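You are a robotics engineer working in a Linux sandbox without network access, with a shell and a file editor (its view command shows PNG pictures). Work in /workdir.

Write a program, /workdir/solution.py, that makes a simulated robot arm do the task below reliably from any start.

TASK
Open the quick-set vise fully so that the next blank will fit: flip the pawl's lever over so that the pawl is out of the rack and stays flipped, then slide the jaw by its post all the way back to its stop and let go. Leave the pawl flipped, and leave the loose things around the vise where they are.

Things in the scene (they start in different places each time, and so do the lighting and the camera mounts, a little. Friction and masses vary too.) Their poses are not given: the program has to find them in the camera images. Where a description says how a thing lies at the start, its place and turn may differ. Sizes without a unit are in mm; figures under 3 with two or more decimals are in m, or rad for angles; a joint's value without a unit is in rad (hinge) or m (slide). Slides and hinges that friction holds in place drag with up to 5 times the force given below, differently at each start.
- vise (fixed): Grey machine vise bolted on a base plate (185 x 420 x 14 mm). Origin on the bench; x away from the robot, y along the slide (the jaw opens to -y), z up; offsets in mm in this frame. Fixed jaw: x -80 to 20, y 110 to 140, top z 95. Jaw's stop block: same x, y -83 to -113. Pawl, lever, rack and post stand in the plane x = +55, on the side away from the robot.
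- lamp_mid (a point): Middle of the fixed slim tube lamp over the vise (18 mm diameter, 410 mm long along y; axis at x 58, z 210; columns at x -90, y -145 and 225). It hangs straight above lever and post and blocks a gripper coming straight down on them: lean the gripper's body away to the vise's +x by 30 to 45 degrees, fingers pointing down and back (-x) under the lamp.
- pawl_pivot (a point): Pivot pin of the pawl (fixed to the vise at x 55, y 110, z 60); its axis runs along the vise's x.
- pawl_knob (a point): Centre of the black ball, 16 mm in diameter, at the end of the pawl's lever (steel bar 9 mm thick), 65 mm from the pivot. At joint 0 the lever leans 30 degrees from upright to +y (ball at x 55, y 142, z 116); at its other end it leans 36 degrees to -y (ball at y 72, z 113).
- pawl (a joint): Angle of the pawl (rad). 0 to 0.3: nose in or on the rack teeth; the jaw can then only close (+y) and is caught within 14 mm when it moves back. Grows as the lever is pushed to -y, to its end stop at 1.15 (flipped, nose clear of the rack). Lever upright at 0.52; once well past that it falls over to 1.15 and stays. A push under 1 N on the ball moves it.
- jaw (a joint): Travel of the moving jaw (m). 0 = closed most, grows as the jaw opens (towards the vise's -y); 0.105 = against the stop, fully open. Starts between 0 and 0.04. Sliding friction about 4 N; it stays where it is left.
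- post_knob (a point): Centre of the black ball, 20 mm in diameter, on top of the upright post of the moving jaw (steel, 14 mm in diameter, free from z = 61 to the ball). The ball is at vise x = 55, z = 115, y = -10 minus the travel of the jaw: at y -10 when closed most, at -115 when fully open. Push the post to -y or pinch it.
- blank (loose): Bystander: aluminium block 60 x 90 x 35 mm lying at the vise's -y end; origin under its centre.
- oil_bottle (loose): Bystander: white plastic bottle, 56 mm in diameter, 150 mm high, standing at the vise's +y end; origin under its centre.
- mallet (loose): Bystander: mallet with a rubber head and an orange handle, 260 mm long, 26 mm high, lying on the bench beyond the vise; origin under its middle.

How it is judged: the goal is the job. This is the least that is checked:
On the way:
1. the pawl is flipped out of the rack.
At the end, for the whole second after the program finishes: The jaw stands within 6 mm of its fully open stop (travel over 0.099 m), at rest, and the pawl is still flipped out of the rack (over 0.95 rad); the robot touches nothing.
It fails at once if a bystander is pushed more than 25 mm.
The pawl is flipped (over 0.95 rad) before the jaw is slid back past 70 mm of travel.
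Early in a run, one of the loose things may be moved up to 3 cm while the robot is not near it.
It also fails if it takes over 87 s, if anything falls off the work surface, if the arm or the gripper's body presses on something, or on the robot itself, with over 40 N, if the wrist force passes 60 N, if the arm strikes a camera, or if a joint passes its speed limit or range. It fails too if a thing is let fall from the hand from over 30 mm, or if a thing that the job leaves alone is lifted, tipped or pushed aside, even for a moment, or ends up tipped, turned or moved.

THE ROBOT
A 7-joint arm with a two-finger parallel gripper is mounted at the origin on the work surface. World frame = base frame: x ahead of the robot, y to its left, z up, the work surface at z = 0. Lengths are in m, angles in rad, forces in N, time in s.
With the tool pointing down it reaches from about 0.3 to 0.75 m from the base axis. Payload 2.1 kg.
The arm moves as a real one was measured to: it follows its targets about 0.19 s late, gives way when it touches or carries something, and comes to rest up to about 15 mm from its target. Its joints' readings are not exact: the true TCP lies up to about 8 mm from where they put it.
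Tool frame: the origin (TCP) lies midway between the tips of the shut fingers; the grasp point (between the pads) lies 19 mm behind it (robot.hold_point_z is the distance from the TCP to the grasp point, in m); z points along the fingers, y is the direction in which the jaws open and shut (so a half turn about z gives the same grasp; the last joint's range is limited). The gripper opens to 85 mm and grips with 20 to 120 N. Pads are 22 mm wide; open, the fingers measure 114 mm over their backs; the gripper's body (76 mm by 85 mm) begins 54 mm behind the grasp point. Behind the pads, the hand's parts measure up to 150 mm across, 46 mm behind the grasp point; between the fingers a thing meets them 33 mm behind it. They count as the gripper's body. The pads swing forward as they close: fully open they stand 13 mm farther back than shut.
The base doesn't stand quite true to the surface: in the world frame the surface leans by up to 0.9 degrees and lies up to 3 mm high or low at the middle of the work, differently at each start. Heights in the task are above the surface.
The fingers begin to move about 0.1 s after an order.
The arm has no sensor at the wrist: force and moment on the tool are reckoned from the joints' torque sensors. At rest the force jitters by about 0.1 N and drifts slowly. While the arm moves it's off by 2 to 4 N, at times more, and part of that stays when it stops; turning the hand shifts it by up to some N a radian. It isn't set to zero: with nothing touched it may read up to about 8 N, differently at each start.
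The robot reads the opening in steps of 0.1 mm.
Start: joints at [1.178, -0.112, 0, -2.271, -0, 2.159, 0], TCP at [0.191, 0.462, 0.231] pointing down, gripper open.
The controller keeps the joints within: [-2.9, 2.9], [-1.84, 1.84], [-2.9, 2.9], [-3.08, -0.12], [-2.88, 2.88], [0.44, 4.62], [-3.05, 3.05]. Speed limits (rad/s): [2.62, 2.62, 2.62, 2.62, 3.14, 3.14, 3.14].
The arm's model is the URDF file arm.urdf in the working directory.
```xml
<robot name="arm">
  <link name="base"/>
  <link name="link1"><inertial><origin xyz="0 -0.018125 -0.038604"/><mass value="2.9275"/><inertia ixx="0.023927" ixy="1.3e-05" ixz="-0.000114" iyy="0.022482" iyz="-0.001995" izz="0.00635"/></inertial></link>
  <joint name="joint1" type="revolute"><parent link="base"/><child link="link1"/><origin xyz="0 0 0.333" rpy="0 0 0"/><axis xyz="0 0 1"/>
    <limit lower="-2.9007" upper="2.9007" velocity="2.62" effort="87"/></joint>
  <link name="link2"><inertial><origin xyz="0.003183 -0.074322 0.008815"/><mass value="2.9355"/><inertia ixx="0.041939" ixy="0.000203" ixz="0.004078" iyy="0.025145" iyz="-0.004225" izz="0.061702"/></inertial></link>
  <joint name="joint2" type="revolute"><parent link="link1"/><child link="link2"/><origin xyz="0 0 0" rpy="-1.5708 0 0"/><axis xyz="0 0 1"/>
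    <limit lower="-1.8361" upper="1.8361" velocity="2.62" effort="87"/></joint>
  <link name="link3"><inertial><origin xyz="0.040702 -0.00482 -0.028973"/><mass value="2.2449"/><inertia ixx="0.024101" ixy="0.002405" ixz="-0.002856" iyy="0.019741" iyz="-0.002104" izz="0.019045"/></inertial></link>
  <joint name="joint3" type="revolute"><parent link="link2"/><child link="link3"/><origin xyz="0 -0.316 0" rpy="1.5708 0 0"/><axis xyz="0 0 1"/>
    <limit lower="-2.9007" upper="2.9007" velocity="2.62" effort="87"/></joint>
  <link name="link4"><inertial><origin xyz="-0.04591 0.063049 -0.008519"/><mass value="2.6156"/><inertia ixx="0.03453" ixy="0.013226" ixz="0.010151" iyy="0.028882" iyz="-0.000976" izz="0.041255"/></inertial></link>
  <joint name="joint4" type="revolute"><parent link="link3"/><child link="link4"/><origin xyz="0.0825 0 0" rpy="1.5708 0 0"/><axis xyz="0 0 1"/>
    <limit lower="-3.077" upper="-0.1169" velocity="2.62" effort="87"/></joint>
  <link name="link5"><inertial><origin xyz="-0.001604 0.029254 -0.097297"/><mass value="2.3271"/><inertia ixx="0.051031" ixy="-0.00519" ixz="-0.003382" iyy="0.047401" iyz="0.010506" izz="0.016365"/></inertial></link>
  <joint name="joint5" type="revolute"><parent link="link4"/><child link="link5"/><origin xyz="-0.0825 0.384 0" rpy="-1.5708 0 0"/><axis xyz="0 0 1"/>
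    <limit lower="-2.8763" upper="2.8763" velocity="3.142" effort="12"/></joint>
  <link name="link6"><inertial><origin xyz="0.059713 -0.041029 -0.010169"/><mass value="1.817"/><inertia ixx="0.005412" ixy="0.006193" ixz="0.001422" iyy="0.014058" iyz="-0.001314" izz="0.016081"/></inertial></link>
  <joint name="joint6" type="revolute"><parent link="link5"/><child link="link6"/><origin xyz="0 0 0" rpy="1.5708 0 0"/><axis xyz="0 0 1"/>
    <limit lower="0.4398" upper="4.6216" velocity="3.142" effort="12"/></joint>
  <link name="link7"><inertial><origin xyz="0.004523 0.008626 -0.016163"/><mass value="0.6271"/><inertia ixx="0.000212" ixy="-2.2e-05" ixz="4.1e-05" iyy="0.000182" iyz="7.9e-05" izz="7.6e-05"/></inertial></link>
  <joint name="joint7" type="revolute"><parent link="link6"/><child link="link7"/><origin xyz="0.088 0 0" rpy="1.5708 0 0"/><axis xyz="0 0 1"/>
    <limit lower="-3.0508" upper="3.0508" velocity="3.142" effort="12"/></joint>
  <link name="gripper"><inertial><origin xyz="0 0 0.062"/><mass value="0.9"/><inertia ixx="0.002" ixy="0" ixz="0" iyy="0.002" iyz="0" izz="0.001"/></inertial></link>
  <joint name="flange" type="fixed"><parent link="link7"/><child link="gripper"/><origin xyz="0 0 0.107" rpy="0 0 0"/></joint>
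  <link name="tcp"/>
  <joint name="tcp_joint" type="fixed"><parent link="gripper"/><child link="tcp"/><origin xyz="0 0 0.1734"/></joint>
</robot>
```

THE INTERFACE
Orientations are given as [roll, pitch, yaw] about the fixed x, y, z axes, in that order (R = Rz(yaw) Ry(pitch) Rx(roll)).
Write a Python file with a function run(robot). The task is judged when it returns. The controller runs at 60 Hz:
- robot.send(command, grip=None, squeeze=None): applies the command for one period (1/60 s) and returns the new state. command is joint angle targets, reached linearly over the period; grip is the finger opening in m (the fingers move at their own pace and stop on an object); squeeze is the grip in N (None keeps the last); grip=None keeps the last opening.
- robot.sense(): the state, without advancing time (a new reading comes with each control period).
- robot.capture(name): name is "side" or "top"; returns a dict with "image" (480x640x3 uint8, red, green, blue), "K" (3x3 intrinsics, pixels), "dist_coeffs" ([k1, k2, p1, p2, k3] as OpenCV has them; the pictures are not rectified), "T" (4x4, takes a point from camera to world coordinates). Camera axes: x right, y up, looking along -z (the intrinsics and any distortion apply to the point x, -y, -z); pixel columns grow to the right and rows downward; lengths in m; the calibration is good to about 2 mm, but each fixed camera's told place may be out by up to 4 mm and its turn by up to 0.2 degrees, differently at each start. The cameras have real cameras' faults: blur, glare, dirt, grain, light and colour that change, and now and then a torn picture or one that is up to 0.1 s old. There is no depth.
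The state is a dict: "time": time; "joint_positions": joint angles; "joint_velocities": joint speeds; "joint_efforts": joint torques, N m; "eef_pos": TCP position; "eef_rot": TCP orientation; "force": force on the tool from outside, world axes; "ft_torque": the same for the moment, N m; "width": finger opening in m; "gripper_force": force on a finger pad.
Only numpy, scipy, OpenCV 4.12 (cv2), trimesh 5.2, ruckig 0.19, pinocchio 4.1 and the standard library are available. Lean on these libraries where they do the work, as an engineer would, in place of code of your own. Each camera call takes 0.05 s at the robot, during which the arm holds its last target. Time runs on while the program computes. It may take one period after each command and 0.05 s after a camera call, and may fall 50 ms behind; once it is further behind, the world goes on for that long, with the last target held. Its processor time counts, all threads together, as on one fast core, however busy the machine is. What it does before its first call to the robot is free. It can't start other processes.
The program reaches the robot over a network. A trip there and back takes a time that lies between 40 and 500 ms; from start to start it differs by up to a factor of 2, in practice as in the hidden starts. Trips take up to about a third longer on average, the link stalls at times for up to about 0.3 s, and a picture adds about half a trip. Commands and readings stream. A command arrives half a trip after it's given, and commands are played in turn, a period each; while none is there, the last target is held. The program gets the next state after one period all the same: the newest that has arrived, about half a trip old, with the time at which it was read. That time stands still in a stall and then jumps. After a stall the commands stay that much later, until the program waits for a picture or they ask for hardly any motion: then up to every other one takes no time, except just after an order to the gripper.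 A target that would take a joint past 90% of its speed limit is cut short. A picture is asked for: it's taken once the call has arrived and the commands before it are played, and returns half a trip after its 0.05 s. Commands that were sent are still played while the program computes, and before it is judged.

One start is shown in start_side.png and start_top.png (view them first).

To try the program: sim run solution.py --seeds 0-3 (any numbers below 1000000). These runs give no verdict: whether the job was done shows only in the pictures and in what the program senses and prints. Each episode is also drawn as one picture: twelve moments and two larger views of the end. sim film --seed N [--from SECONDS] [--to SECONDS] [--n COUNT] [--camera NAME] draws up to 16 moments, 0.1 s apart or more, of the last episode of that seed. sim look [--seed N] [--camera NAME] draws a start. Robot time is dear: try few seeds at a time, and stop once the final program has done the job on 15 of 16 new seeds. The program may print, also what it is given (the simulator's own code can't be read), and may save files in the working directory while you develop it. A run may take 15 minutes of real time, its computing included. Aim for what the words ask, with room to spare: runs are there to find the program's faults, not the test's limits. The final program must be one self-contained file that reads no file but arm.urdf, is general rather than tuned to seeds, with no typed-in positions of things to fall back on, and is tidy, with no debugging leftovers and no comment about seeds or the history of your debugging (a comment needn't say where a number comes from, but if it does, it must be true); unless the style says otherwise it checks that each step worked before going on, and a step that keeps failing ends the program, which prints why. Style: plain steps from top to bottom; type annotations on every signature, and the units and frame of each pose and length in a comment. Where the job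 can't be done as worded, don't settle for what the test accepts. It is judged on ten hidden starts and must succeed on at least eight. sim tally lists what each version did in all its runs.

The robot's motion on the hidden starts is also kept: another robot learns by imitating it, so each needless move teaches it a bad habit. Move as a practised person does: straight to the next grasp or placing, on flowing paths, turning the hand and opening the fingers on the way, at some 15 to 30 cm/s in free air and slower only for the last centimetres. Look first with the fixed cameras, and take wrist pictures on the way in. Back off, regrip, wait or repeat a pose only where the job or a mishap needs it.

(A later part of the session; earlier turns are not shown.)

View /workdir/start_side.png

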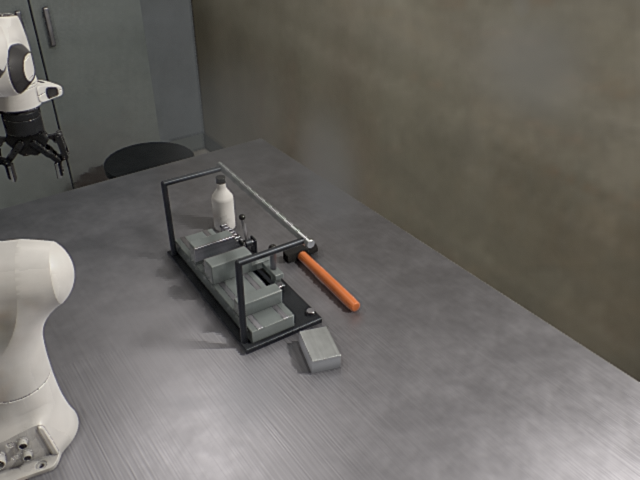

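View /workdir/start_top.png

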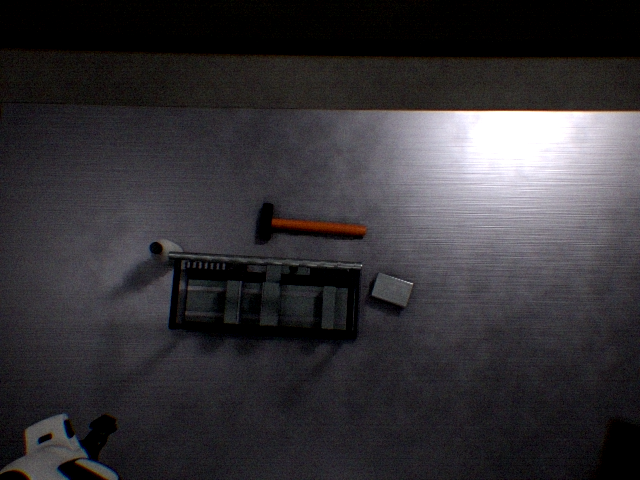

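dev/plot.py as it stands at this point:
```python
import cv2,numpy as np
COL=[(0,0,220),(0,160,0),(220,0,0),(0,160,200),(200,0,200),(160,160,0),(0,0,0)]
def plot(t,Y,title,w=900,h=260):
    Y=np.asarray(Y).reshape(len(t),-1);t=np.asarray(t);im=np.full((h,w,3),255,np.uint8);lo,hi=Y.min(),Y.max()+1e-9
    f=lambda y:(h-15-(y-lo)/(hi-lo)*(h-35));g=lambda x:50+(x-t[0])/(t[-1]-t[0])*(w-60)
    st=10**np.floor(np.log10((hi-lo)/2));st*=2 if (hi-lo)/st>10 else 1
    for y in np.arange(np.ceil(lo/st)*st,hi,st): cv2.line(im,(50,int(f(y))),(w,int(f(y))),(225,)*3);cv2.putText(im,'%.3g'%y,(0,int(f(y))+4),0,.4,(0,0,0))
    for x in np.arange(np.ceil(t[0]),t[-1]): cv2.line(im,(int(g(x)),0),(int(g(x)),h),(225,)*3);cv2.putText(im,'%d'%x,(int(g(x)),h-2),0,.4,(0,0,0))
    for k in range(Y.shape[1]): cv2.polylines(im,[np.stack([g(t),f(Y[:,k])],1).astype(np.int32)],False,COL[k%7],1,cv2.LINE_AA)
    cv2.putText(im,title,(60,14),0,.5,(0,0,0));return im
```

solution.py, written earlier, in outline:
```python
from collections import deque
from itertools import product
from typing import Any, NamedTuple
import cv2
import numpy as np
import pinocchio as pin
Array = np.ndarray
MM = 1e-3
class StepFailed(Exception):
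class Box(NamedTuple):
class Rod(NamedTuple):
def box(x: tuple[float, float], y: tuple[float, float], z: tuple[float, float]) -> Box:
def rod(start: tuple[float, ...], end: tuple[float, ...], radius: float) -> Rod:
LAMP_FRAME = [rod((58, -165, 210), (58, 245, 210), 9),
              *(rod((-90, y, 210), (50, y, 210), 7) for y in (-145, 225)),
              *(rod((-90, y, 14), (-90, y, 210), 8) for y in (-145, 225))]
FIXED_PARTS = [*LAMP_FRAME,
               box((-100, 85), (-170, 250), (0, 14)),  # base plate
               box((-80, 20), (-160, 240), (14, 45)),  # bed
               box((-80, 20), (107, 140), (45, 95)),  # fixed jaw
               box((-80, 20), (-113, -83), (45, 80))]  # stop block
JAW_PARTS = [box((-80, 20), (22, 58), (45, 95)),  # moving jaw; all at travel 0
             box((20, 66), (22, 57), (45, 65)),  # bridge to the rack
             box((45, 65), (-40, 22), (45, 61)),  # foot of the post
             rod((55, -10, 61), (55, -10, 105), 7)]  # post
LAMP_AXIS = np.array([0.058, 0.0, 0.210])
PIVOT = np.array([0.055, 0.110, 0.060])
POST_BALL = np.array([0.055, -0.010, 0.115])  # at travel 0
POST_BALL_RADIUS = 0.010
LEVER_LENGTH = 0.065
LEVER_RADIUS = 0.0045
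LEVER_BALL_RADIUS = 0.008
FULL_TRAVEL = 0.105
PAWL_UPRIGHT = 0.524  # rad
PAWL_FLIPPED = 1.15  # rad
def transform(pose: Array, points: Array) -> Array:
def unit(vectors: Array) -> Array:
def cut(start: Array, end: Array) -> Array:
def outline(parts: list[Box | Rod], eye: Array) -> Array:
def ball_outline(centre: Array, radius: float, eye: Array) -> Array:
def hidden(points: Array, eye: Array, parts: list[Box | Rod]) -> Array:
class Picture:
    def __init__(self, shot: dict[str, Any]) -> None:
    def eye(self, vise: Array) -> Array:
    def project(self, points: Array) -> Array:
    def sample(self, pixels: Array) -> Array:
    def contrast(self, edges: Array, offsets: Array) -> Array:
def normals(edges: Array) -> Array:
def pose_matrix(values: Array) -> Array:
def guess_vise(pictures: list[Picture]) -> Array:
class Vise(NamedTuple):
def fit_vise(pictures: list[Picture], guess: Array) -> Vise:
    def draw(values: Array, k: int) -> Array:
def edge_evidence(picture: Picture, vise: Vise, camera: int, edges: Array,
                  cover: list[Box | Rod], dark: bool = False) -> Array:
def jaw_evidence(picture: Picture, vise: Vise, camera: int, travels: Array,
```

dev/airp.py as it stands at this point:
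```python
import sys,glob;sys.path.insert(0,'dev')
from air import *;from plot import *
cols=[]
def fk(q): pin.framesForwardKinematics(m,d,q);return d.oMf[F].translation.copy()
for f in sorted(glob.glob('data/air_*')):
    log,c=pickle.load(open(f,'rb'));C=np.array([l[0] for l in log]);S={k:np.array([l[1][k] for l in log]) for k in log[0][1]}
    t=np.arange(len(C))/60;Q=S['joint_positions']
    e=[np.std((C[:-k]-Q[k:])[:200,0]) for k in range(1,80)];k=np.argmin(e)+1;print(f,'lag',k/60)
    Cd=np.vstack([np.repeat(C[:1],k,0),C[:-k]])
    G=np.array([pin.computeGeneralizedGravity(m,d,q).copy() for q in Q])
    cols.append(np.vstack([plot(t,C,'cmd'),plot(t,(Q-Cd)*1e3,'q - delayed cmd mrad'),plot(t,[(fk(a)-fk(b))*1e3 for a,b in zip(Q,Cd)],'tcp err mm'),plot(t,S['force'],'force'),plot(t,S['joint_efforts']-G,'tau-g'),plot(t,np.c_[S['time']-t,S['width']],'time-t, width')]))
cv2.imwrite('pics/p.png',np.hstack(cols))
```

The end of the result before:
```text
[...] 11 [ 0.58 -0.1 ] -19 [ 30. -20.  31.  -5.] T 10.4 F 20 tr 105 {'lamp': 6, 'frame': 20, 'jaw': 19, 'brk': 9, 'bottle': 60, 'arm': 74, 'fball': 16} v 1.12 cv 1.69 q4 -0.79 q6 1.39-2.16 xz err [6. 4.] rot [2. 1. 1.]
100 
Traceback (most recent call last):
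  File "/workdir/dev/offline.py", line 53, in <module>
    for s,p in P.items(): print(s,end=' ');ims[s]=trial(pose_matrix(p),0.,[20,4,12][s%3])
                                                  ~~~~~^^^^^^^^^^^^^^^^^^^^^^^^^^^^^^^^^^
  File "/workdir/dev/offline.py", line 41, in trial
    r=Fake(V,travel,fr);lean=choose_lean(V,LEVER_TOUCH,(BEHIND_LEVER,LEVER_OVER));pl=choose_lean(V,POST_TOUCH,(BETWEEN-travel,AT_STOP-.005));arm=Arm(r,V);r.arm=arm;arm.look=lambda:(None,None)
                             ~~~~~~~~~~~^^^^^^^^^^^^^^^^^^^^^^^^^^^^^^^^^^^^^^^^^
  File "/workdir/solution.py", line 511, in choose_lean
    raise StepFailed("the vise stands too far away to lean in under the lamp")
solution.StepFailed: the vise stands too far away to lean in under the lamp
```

```bash
cd /workdir; mkdir -p logs; cat > dev/rec.py <<'E'
import sys,pickle,numpy as np
class Rec:
    def __init__(s,r): s.r=r;s.log=[];s.shots=[]
    def sense(s): return s.r.sense()
    def send(s,c,**k):
        st=s.r.send(c,**k);s.log.append((np.array(c),st));return st
    def capture(s,n):
        c=s.r.capture(n);s.shots.append((n,len(s.log),c,s.r.sense()));return c
    def save(s,extra=None):
        name='logs/r_%d.pkl'%int(abs(s.shots[0][2]['T'][0,3])*1e7);pickle.dump((s.log,s.shots,extra),open(name,'wb'));print(name)
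E
cat > dev/logged.py <<'E'
import sys;sys.path[:0]=['/workdir','/workdir/dev']
import solution
from rec import Rec
def run(robot):
    r=Rec(robot)
    try: solution.run(r)
    finally: r.save()
E
cat > dev/go.sh <<'E'
#!/bin/bash
sim run $1 --seeds $2 > /tmp/o.txt 2>&1; grep -v "logs/r_" /tmp/o.txt | sed 's/(forces smoothed.*limit)//'
python - "$3" <<'P'
import re,os,sys
for b in re.split(r'(?m)^(?=seed \d+:)',open('/tmp/o.txt').read()):
    f=re.search(r'logs/r_\d+.pkl',b)
    if f: os.rename(f[0],'logs/%s%s.pkl'%(sys.argv[1] or 's',re.match(r'seed (\d+)',b)[1]))
P
E
chmod +x dev/go.sh
cat > dev/show.py <<'E'
import sys,pickle;sys.path[:0]=['.','dev']
from solution import *;from plot import plot
m=pin.buildModelFromUrdf('arm.urdf');d=m.createData();F=m.getFrameId('tcp')
class Play:
    def __init__(s,shots): s.it=iter(shots)
    def capture(s,n): return next(s.it)[2]
def load(name):
    log,shots,ex=pickle.load(open(f'logs/{name}.pkl','rb'));return log,shots,survey(Play(shots))
def fk(q,V): pin.framesForwardKinematics(m,d,q);return np.linalg.inv(V)@d.oMf[F].homogeneous
if __name__=='__main__':
  cols=[];crops=[]
  for n in sys.argv[1:]:
    log,shots,sc=load(n);V=sc.vise.pose;t=np.array([l[1]['time'] for l in log]);t,i=np.unique(t,return_index=True)
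    H=np.array([fk(log[k][1]['joint_positions'],V) for k in i]);f=np.array([(log[k][1]['force']-log[0][1]['force'])@V[:3,:3] for k in i]);k=np.argmax(H[:,2,3]<.2);w=1860//len(sys.argv[1:])
    sp=[np.linalg.norm(pin.computeFrameJacobian(m,d,log[j][1]['joint_positions'],F,pin.LOCAL_WORLD_ALIGNED)[:3]@log[j][1]['joint_velocities']) for j in i]
    u=H[:,:3,2]*-1;th=np.arctan2(u[:,0],u[:,2]);gap=(.21-H[:,2,3])*np.sin(th)-(.058-H[:,0,3])*np.cos(th)
    ims=[plot(t[k:],np.c_[H[k:,[0,2],3]/MM,gap[k:]/MM].clip(30,140),n+' x z gap',w,260),plot(t[k:],H[k:,1,3]/MM,'y',w,200),plot(t[k:],f[k:],'force',w,240),plot(t,sp,'speed',w,160)]
    for s in shots[2:4]:
        c=Picture(s[2]).project(transform(V,np.array([.04,.03,.13]))).astype(int);im=cv2.getRectSubPix(s[2]['image'][:,:,::-1].copy(),(186,120),(float(c[0]),float(c[1])))
        ims.append(cv2.resize((255*(im/im.max())**.7).astype(np.uint8),(w,w*120//186),interpolation=cv2.INTER_CUBIC))
    while len(ims)<6: ims.append(np.zeros((w*120//186,w,3),np.uint8))
    cols.append(np.vstack(ims))
  cv2.imwrite('pics/p.png',np.hstack(cols))
E
dev/go.sh dev/logged.py 0-1; python dev/show.py s0 s1
```

View /workdir/pics/p.png

```text
seed 0: ran (13.57 s, 0.51 s of it while the program computed)
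  peaks : {'wrist_N': 18.84, 'joint_speed': 0.35}
  printed:
    [45.  0. 45.  0.] [ 0.4  -0.16 -0.  ] 0.5170068027210885 0.17500000000000002 0.033
    lever change 11.5
    stalled -12.5 mm from the stop, 15.8 N, mark 11.3
    jaw at 106 mm; lever change 11.1
    Done: the pawl is flipped and the jaw is at its stop.
seed 1: ran (14.58 s, 0.61 s of it while the program computed)
  peaks : {'wrist_N': 25.66, 'joint_speed': 0.44}
  printed:
    [37.  0. 35.  5.] [ 0.558 -0.006 -0.002] 0.35064935064935066 0.17500000000000002 0.003
    lever change 15.2
    stalled -16.7 mm from the stop, 16.0 N, mark 11.9
    jaw at 104 mm; lever change 15.3
    Done: the pawl is flipped and the jaw is at its stop.
seed 0 drawn, picture: /workdir/pics/film_16_0.png
seed 1 drawn, picture: /workdir/pics/film_16_1.png
2 run
```

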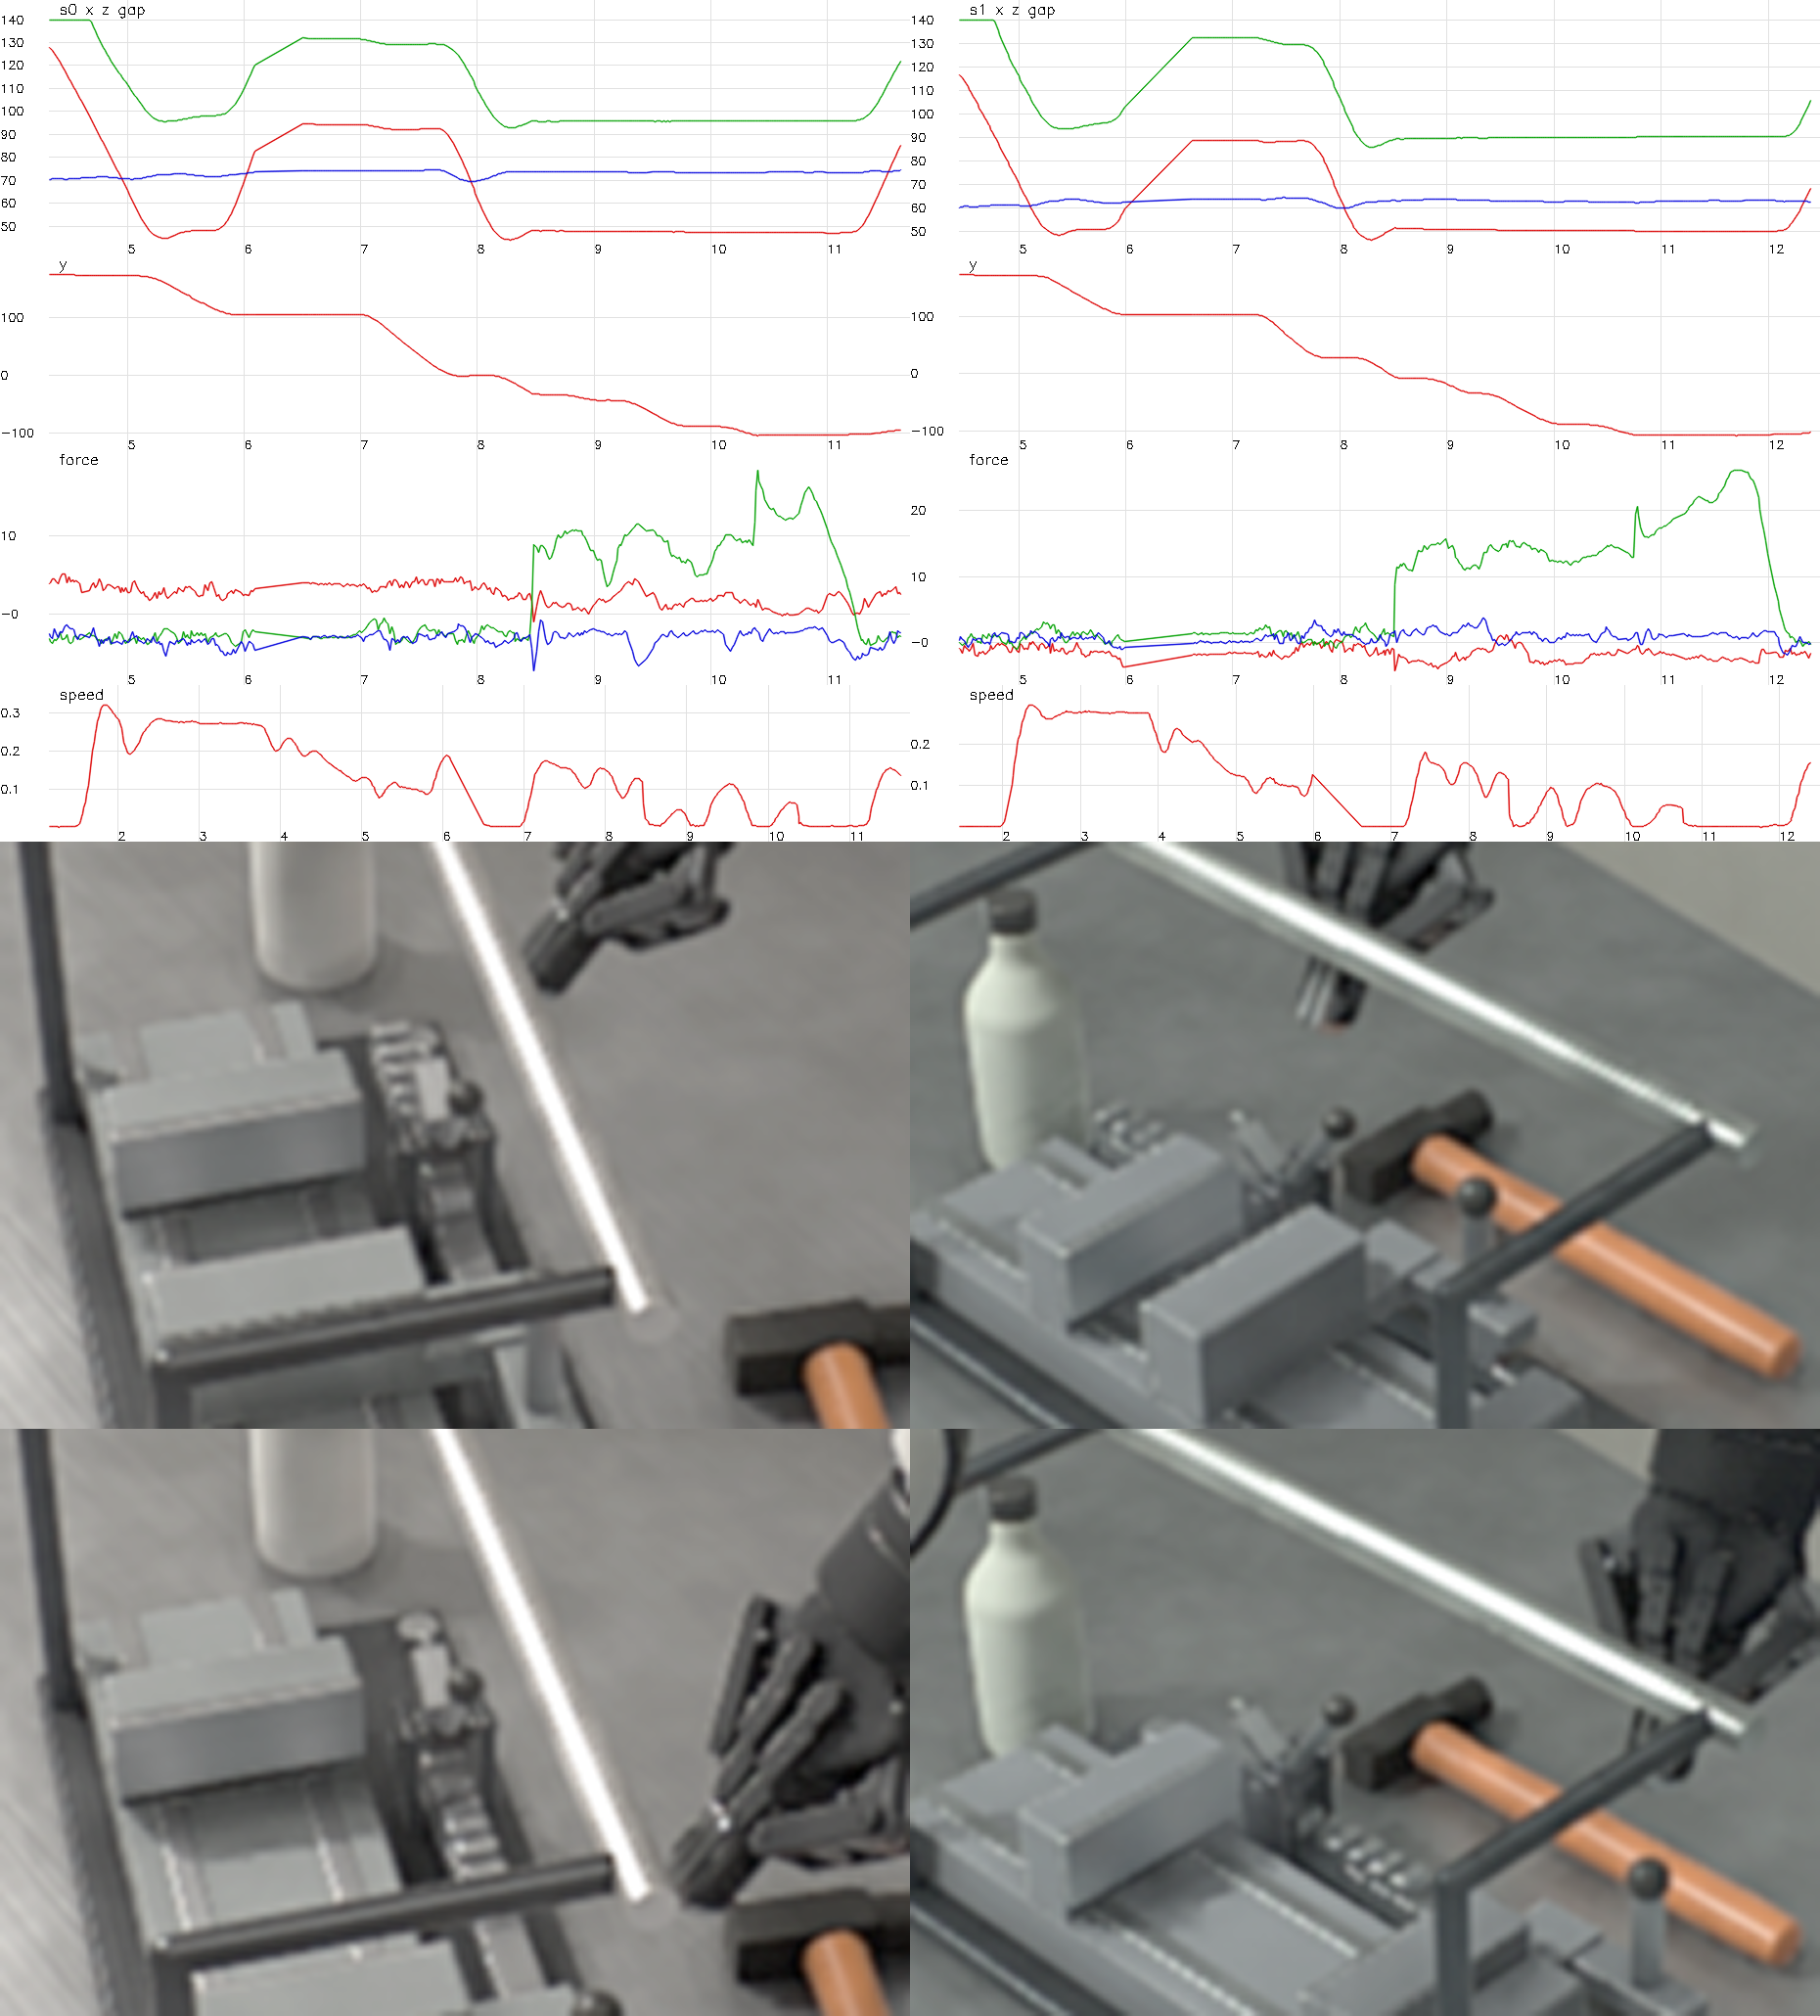

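```bash
cd /workdir; cat > dev/probe.py <<'E'
import sys;sys.path[:0]=['/workdir','/workdir/dev']
from solution import *
from rec import Rec
def run(robot):
    r=Rec(robot);sc=survey(r);arm=Arm(r,sc.vise.pose)
    lean=Lean(np.radians(28),0.,.060,.088)
    def feel(g,dirn,name):
        arm.glide(g,.1);arm.stop()
        for _ in range(25): arm.step(g)
        f0=np.mean([(arm.step(g),arm.force())[1] for _ in range(6)],0);dirn=np.array(dirn);k=0;x=g.copy()
        while k<4 and np.linalg.norm(x[:3]-g[:3])<.06:
            x=x.copy();x[:3]+=dirn*.02/60;arm.step(x);k=k+1 if (arm.force()-f0)@dirn<-3.5 else 0
        H=arm.hand();u=-H[:3,2];th=np.arctan2(u[0],u[2])
        print(name,(H[:3,3]/MM).round(1),'tilt %.1f gap %.1f'%(np.degrees(th),((.21-H[2,3])*np.sin(th)-(.058-H[0,3])*np.cos(th))/MM),(arm.force()-f0).round(1))
        arm.look();arm.glide(g,.1,limit=50)
    reach_in(arm,lean);arm.glide(lean.clear(BEHIND_LEVER),.15);arm.glide(lean.clear(.035),.15)
    g=lean.touch(.035);g[2]=.092;feel(g,[-np.cos(.49),0,np.sin(.49)],'lamp')
    arm.glide(lean.clear(.035),.1);arm.glide(lean.clear(BEHIND_LEVER),.15)
    l2=Lean(np.radians(32),0.,.051,.095);arm.glide(l2.touch(BEHIND_LEVER),.1);arm.glide(l2.touch(.113),.1)
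    feel(l2.touch(.113),[0,0,-1],'bracket')
    arm.glide(l2.clear(.113),.1);arm.stop();r.save()
E
dev/go.sh dev/probe.py 2-3 p
cat > dev/ov.py <<'E'
import sys;sys.path[:0]=['.','dev']
from show import *
rows=[]
for n in sys.argv[1:]:
    log,shots,sc=load(n);V=sc.vise.pose;row=[]
    for s in shots[2:4]:
        H=fk(s[3]['joint_positions'],V);p=Picture(s[2]);pr=lambda P:p.project(transform(V@H,np.array(P)*MM))+sc.vise.shifts[0]
        c=pr([0,0,-50]);Z=6;im=cv2.getRectSubPix(s[2]['image'][:,:,::-1].copy(),(78,100),(float(c[0]),float(c[1])))
        im=cv2.resize((255*(im/im.max())**.55).astype(np.uint8),None,fx=Z,fy=Z,interpolation=cv2.INTER_CUBIC)
        f=lambda P:((pr(P)-c+[39,50])*Z).astype(np.int32)
        for z in(0,-37): cv2.polylines(im,[f([(-11,-7.5,z),(11,-7.5,z),(11,7.5,z),(-11,7.5,z)])],True,(0,0,255),1)
        cv2.polylines(im,[f([(0,0,0),(0,0,-170)])],False,(0,255,0),1)
        row.append(im)
    rows.append(np.vstack(row))
cv2.imwrite('pics/p.png',np.hstack(rows))
E
python dev/ov.py s0 s1 p2 p3
```

View /workdir/pics/p.png

```text
seed 2: ran (18.45 s, 0.52 s of it while the program computed)
  peaks : {'wrist_N': 8.75, 'joint_speed': 0.29}
  printed:
    lamp [ 32.   36.3 108.2] tilt 27.9 gap 24.6 [ 3.8 -1.2 -2.5]
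    bracket [ 55.5 111.7  73.2] tilt 31.7 gap 69.7 [1.6 1.3 3.8]
seed 3: ran (19.66 s, 0.44 s of it while the program computed)
  peaks : {'wrist_N': 11.9, 'joint_speed': 0.28}
  printed:
    lamp [ 36.3  31.  106. ] tilt 27.9 gap 29.4 [ 2.2  0.4 -3.5]
    bracket [ 53.  112.9  72.4] tilt 31.7 gap 68.0 [0.3 0.1 4.9]
seed 2 drawn, picture: /workdir/pics/film_18_2.png
seed 3 drawn, picture: /workdir/pics/film_18_3.png
2 run
```

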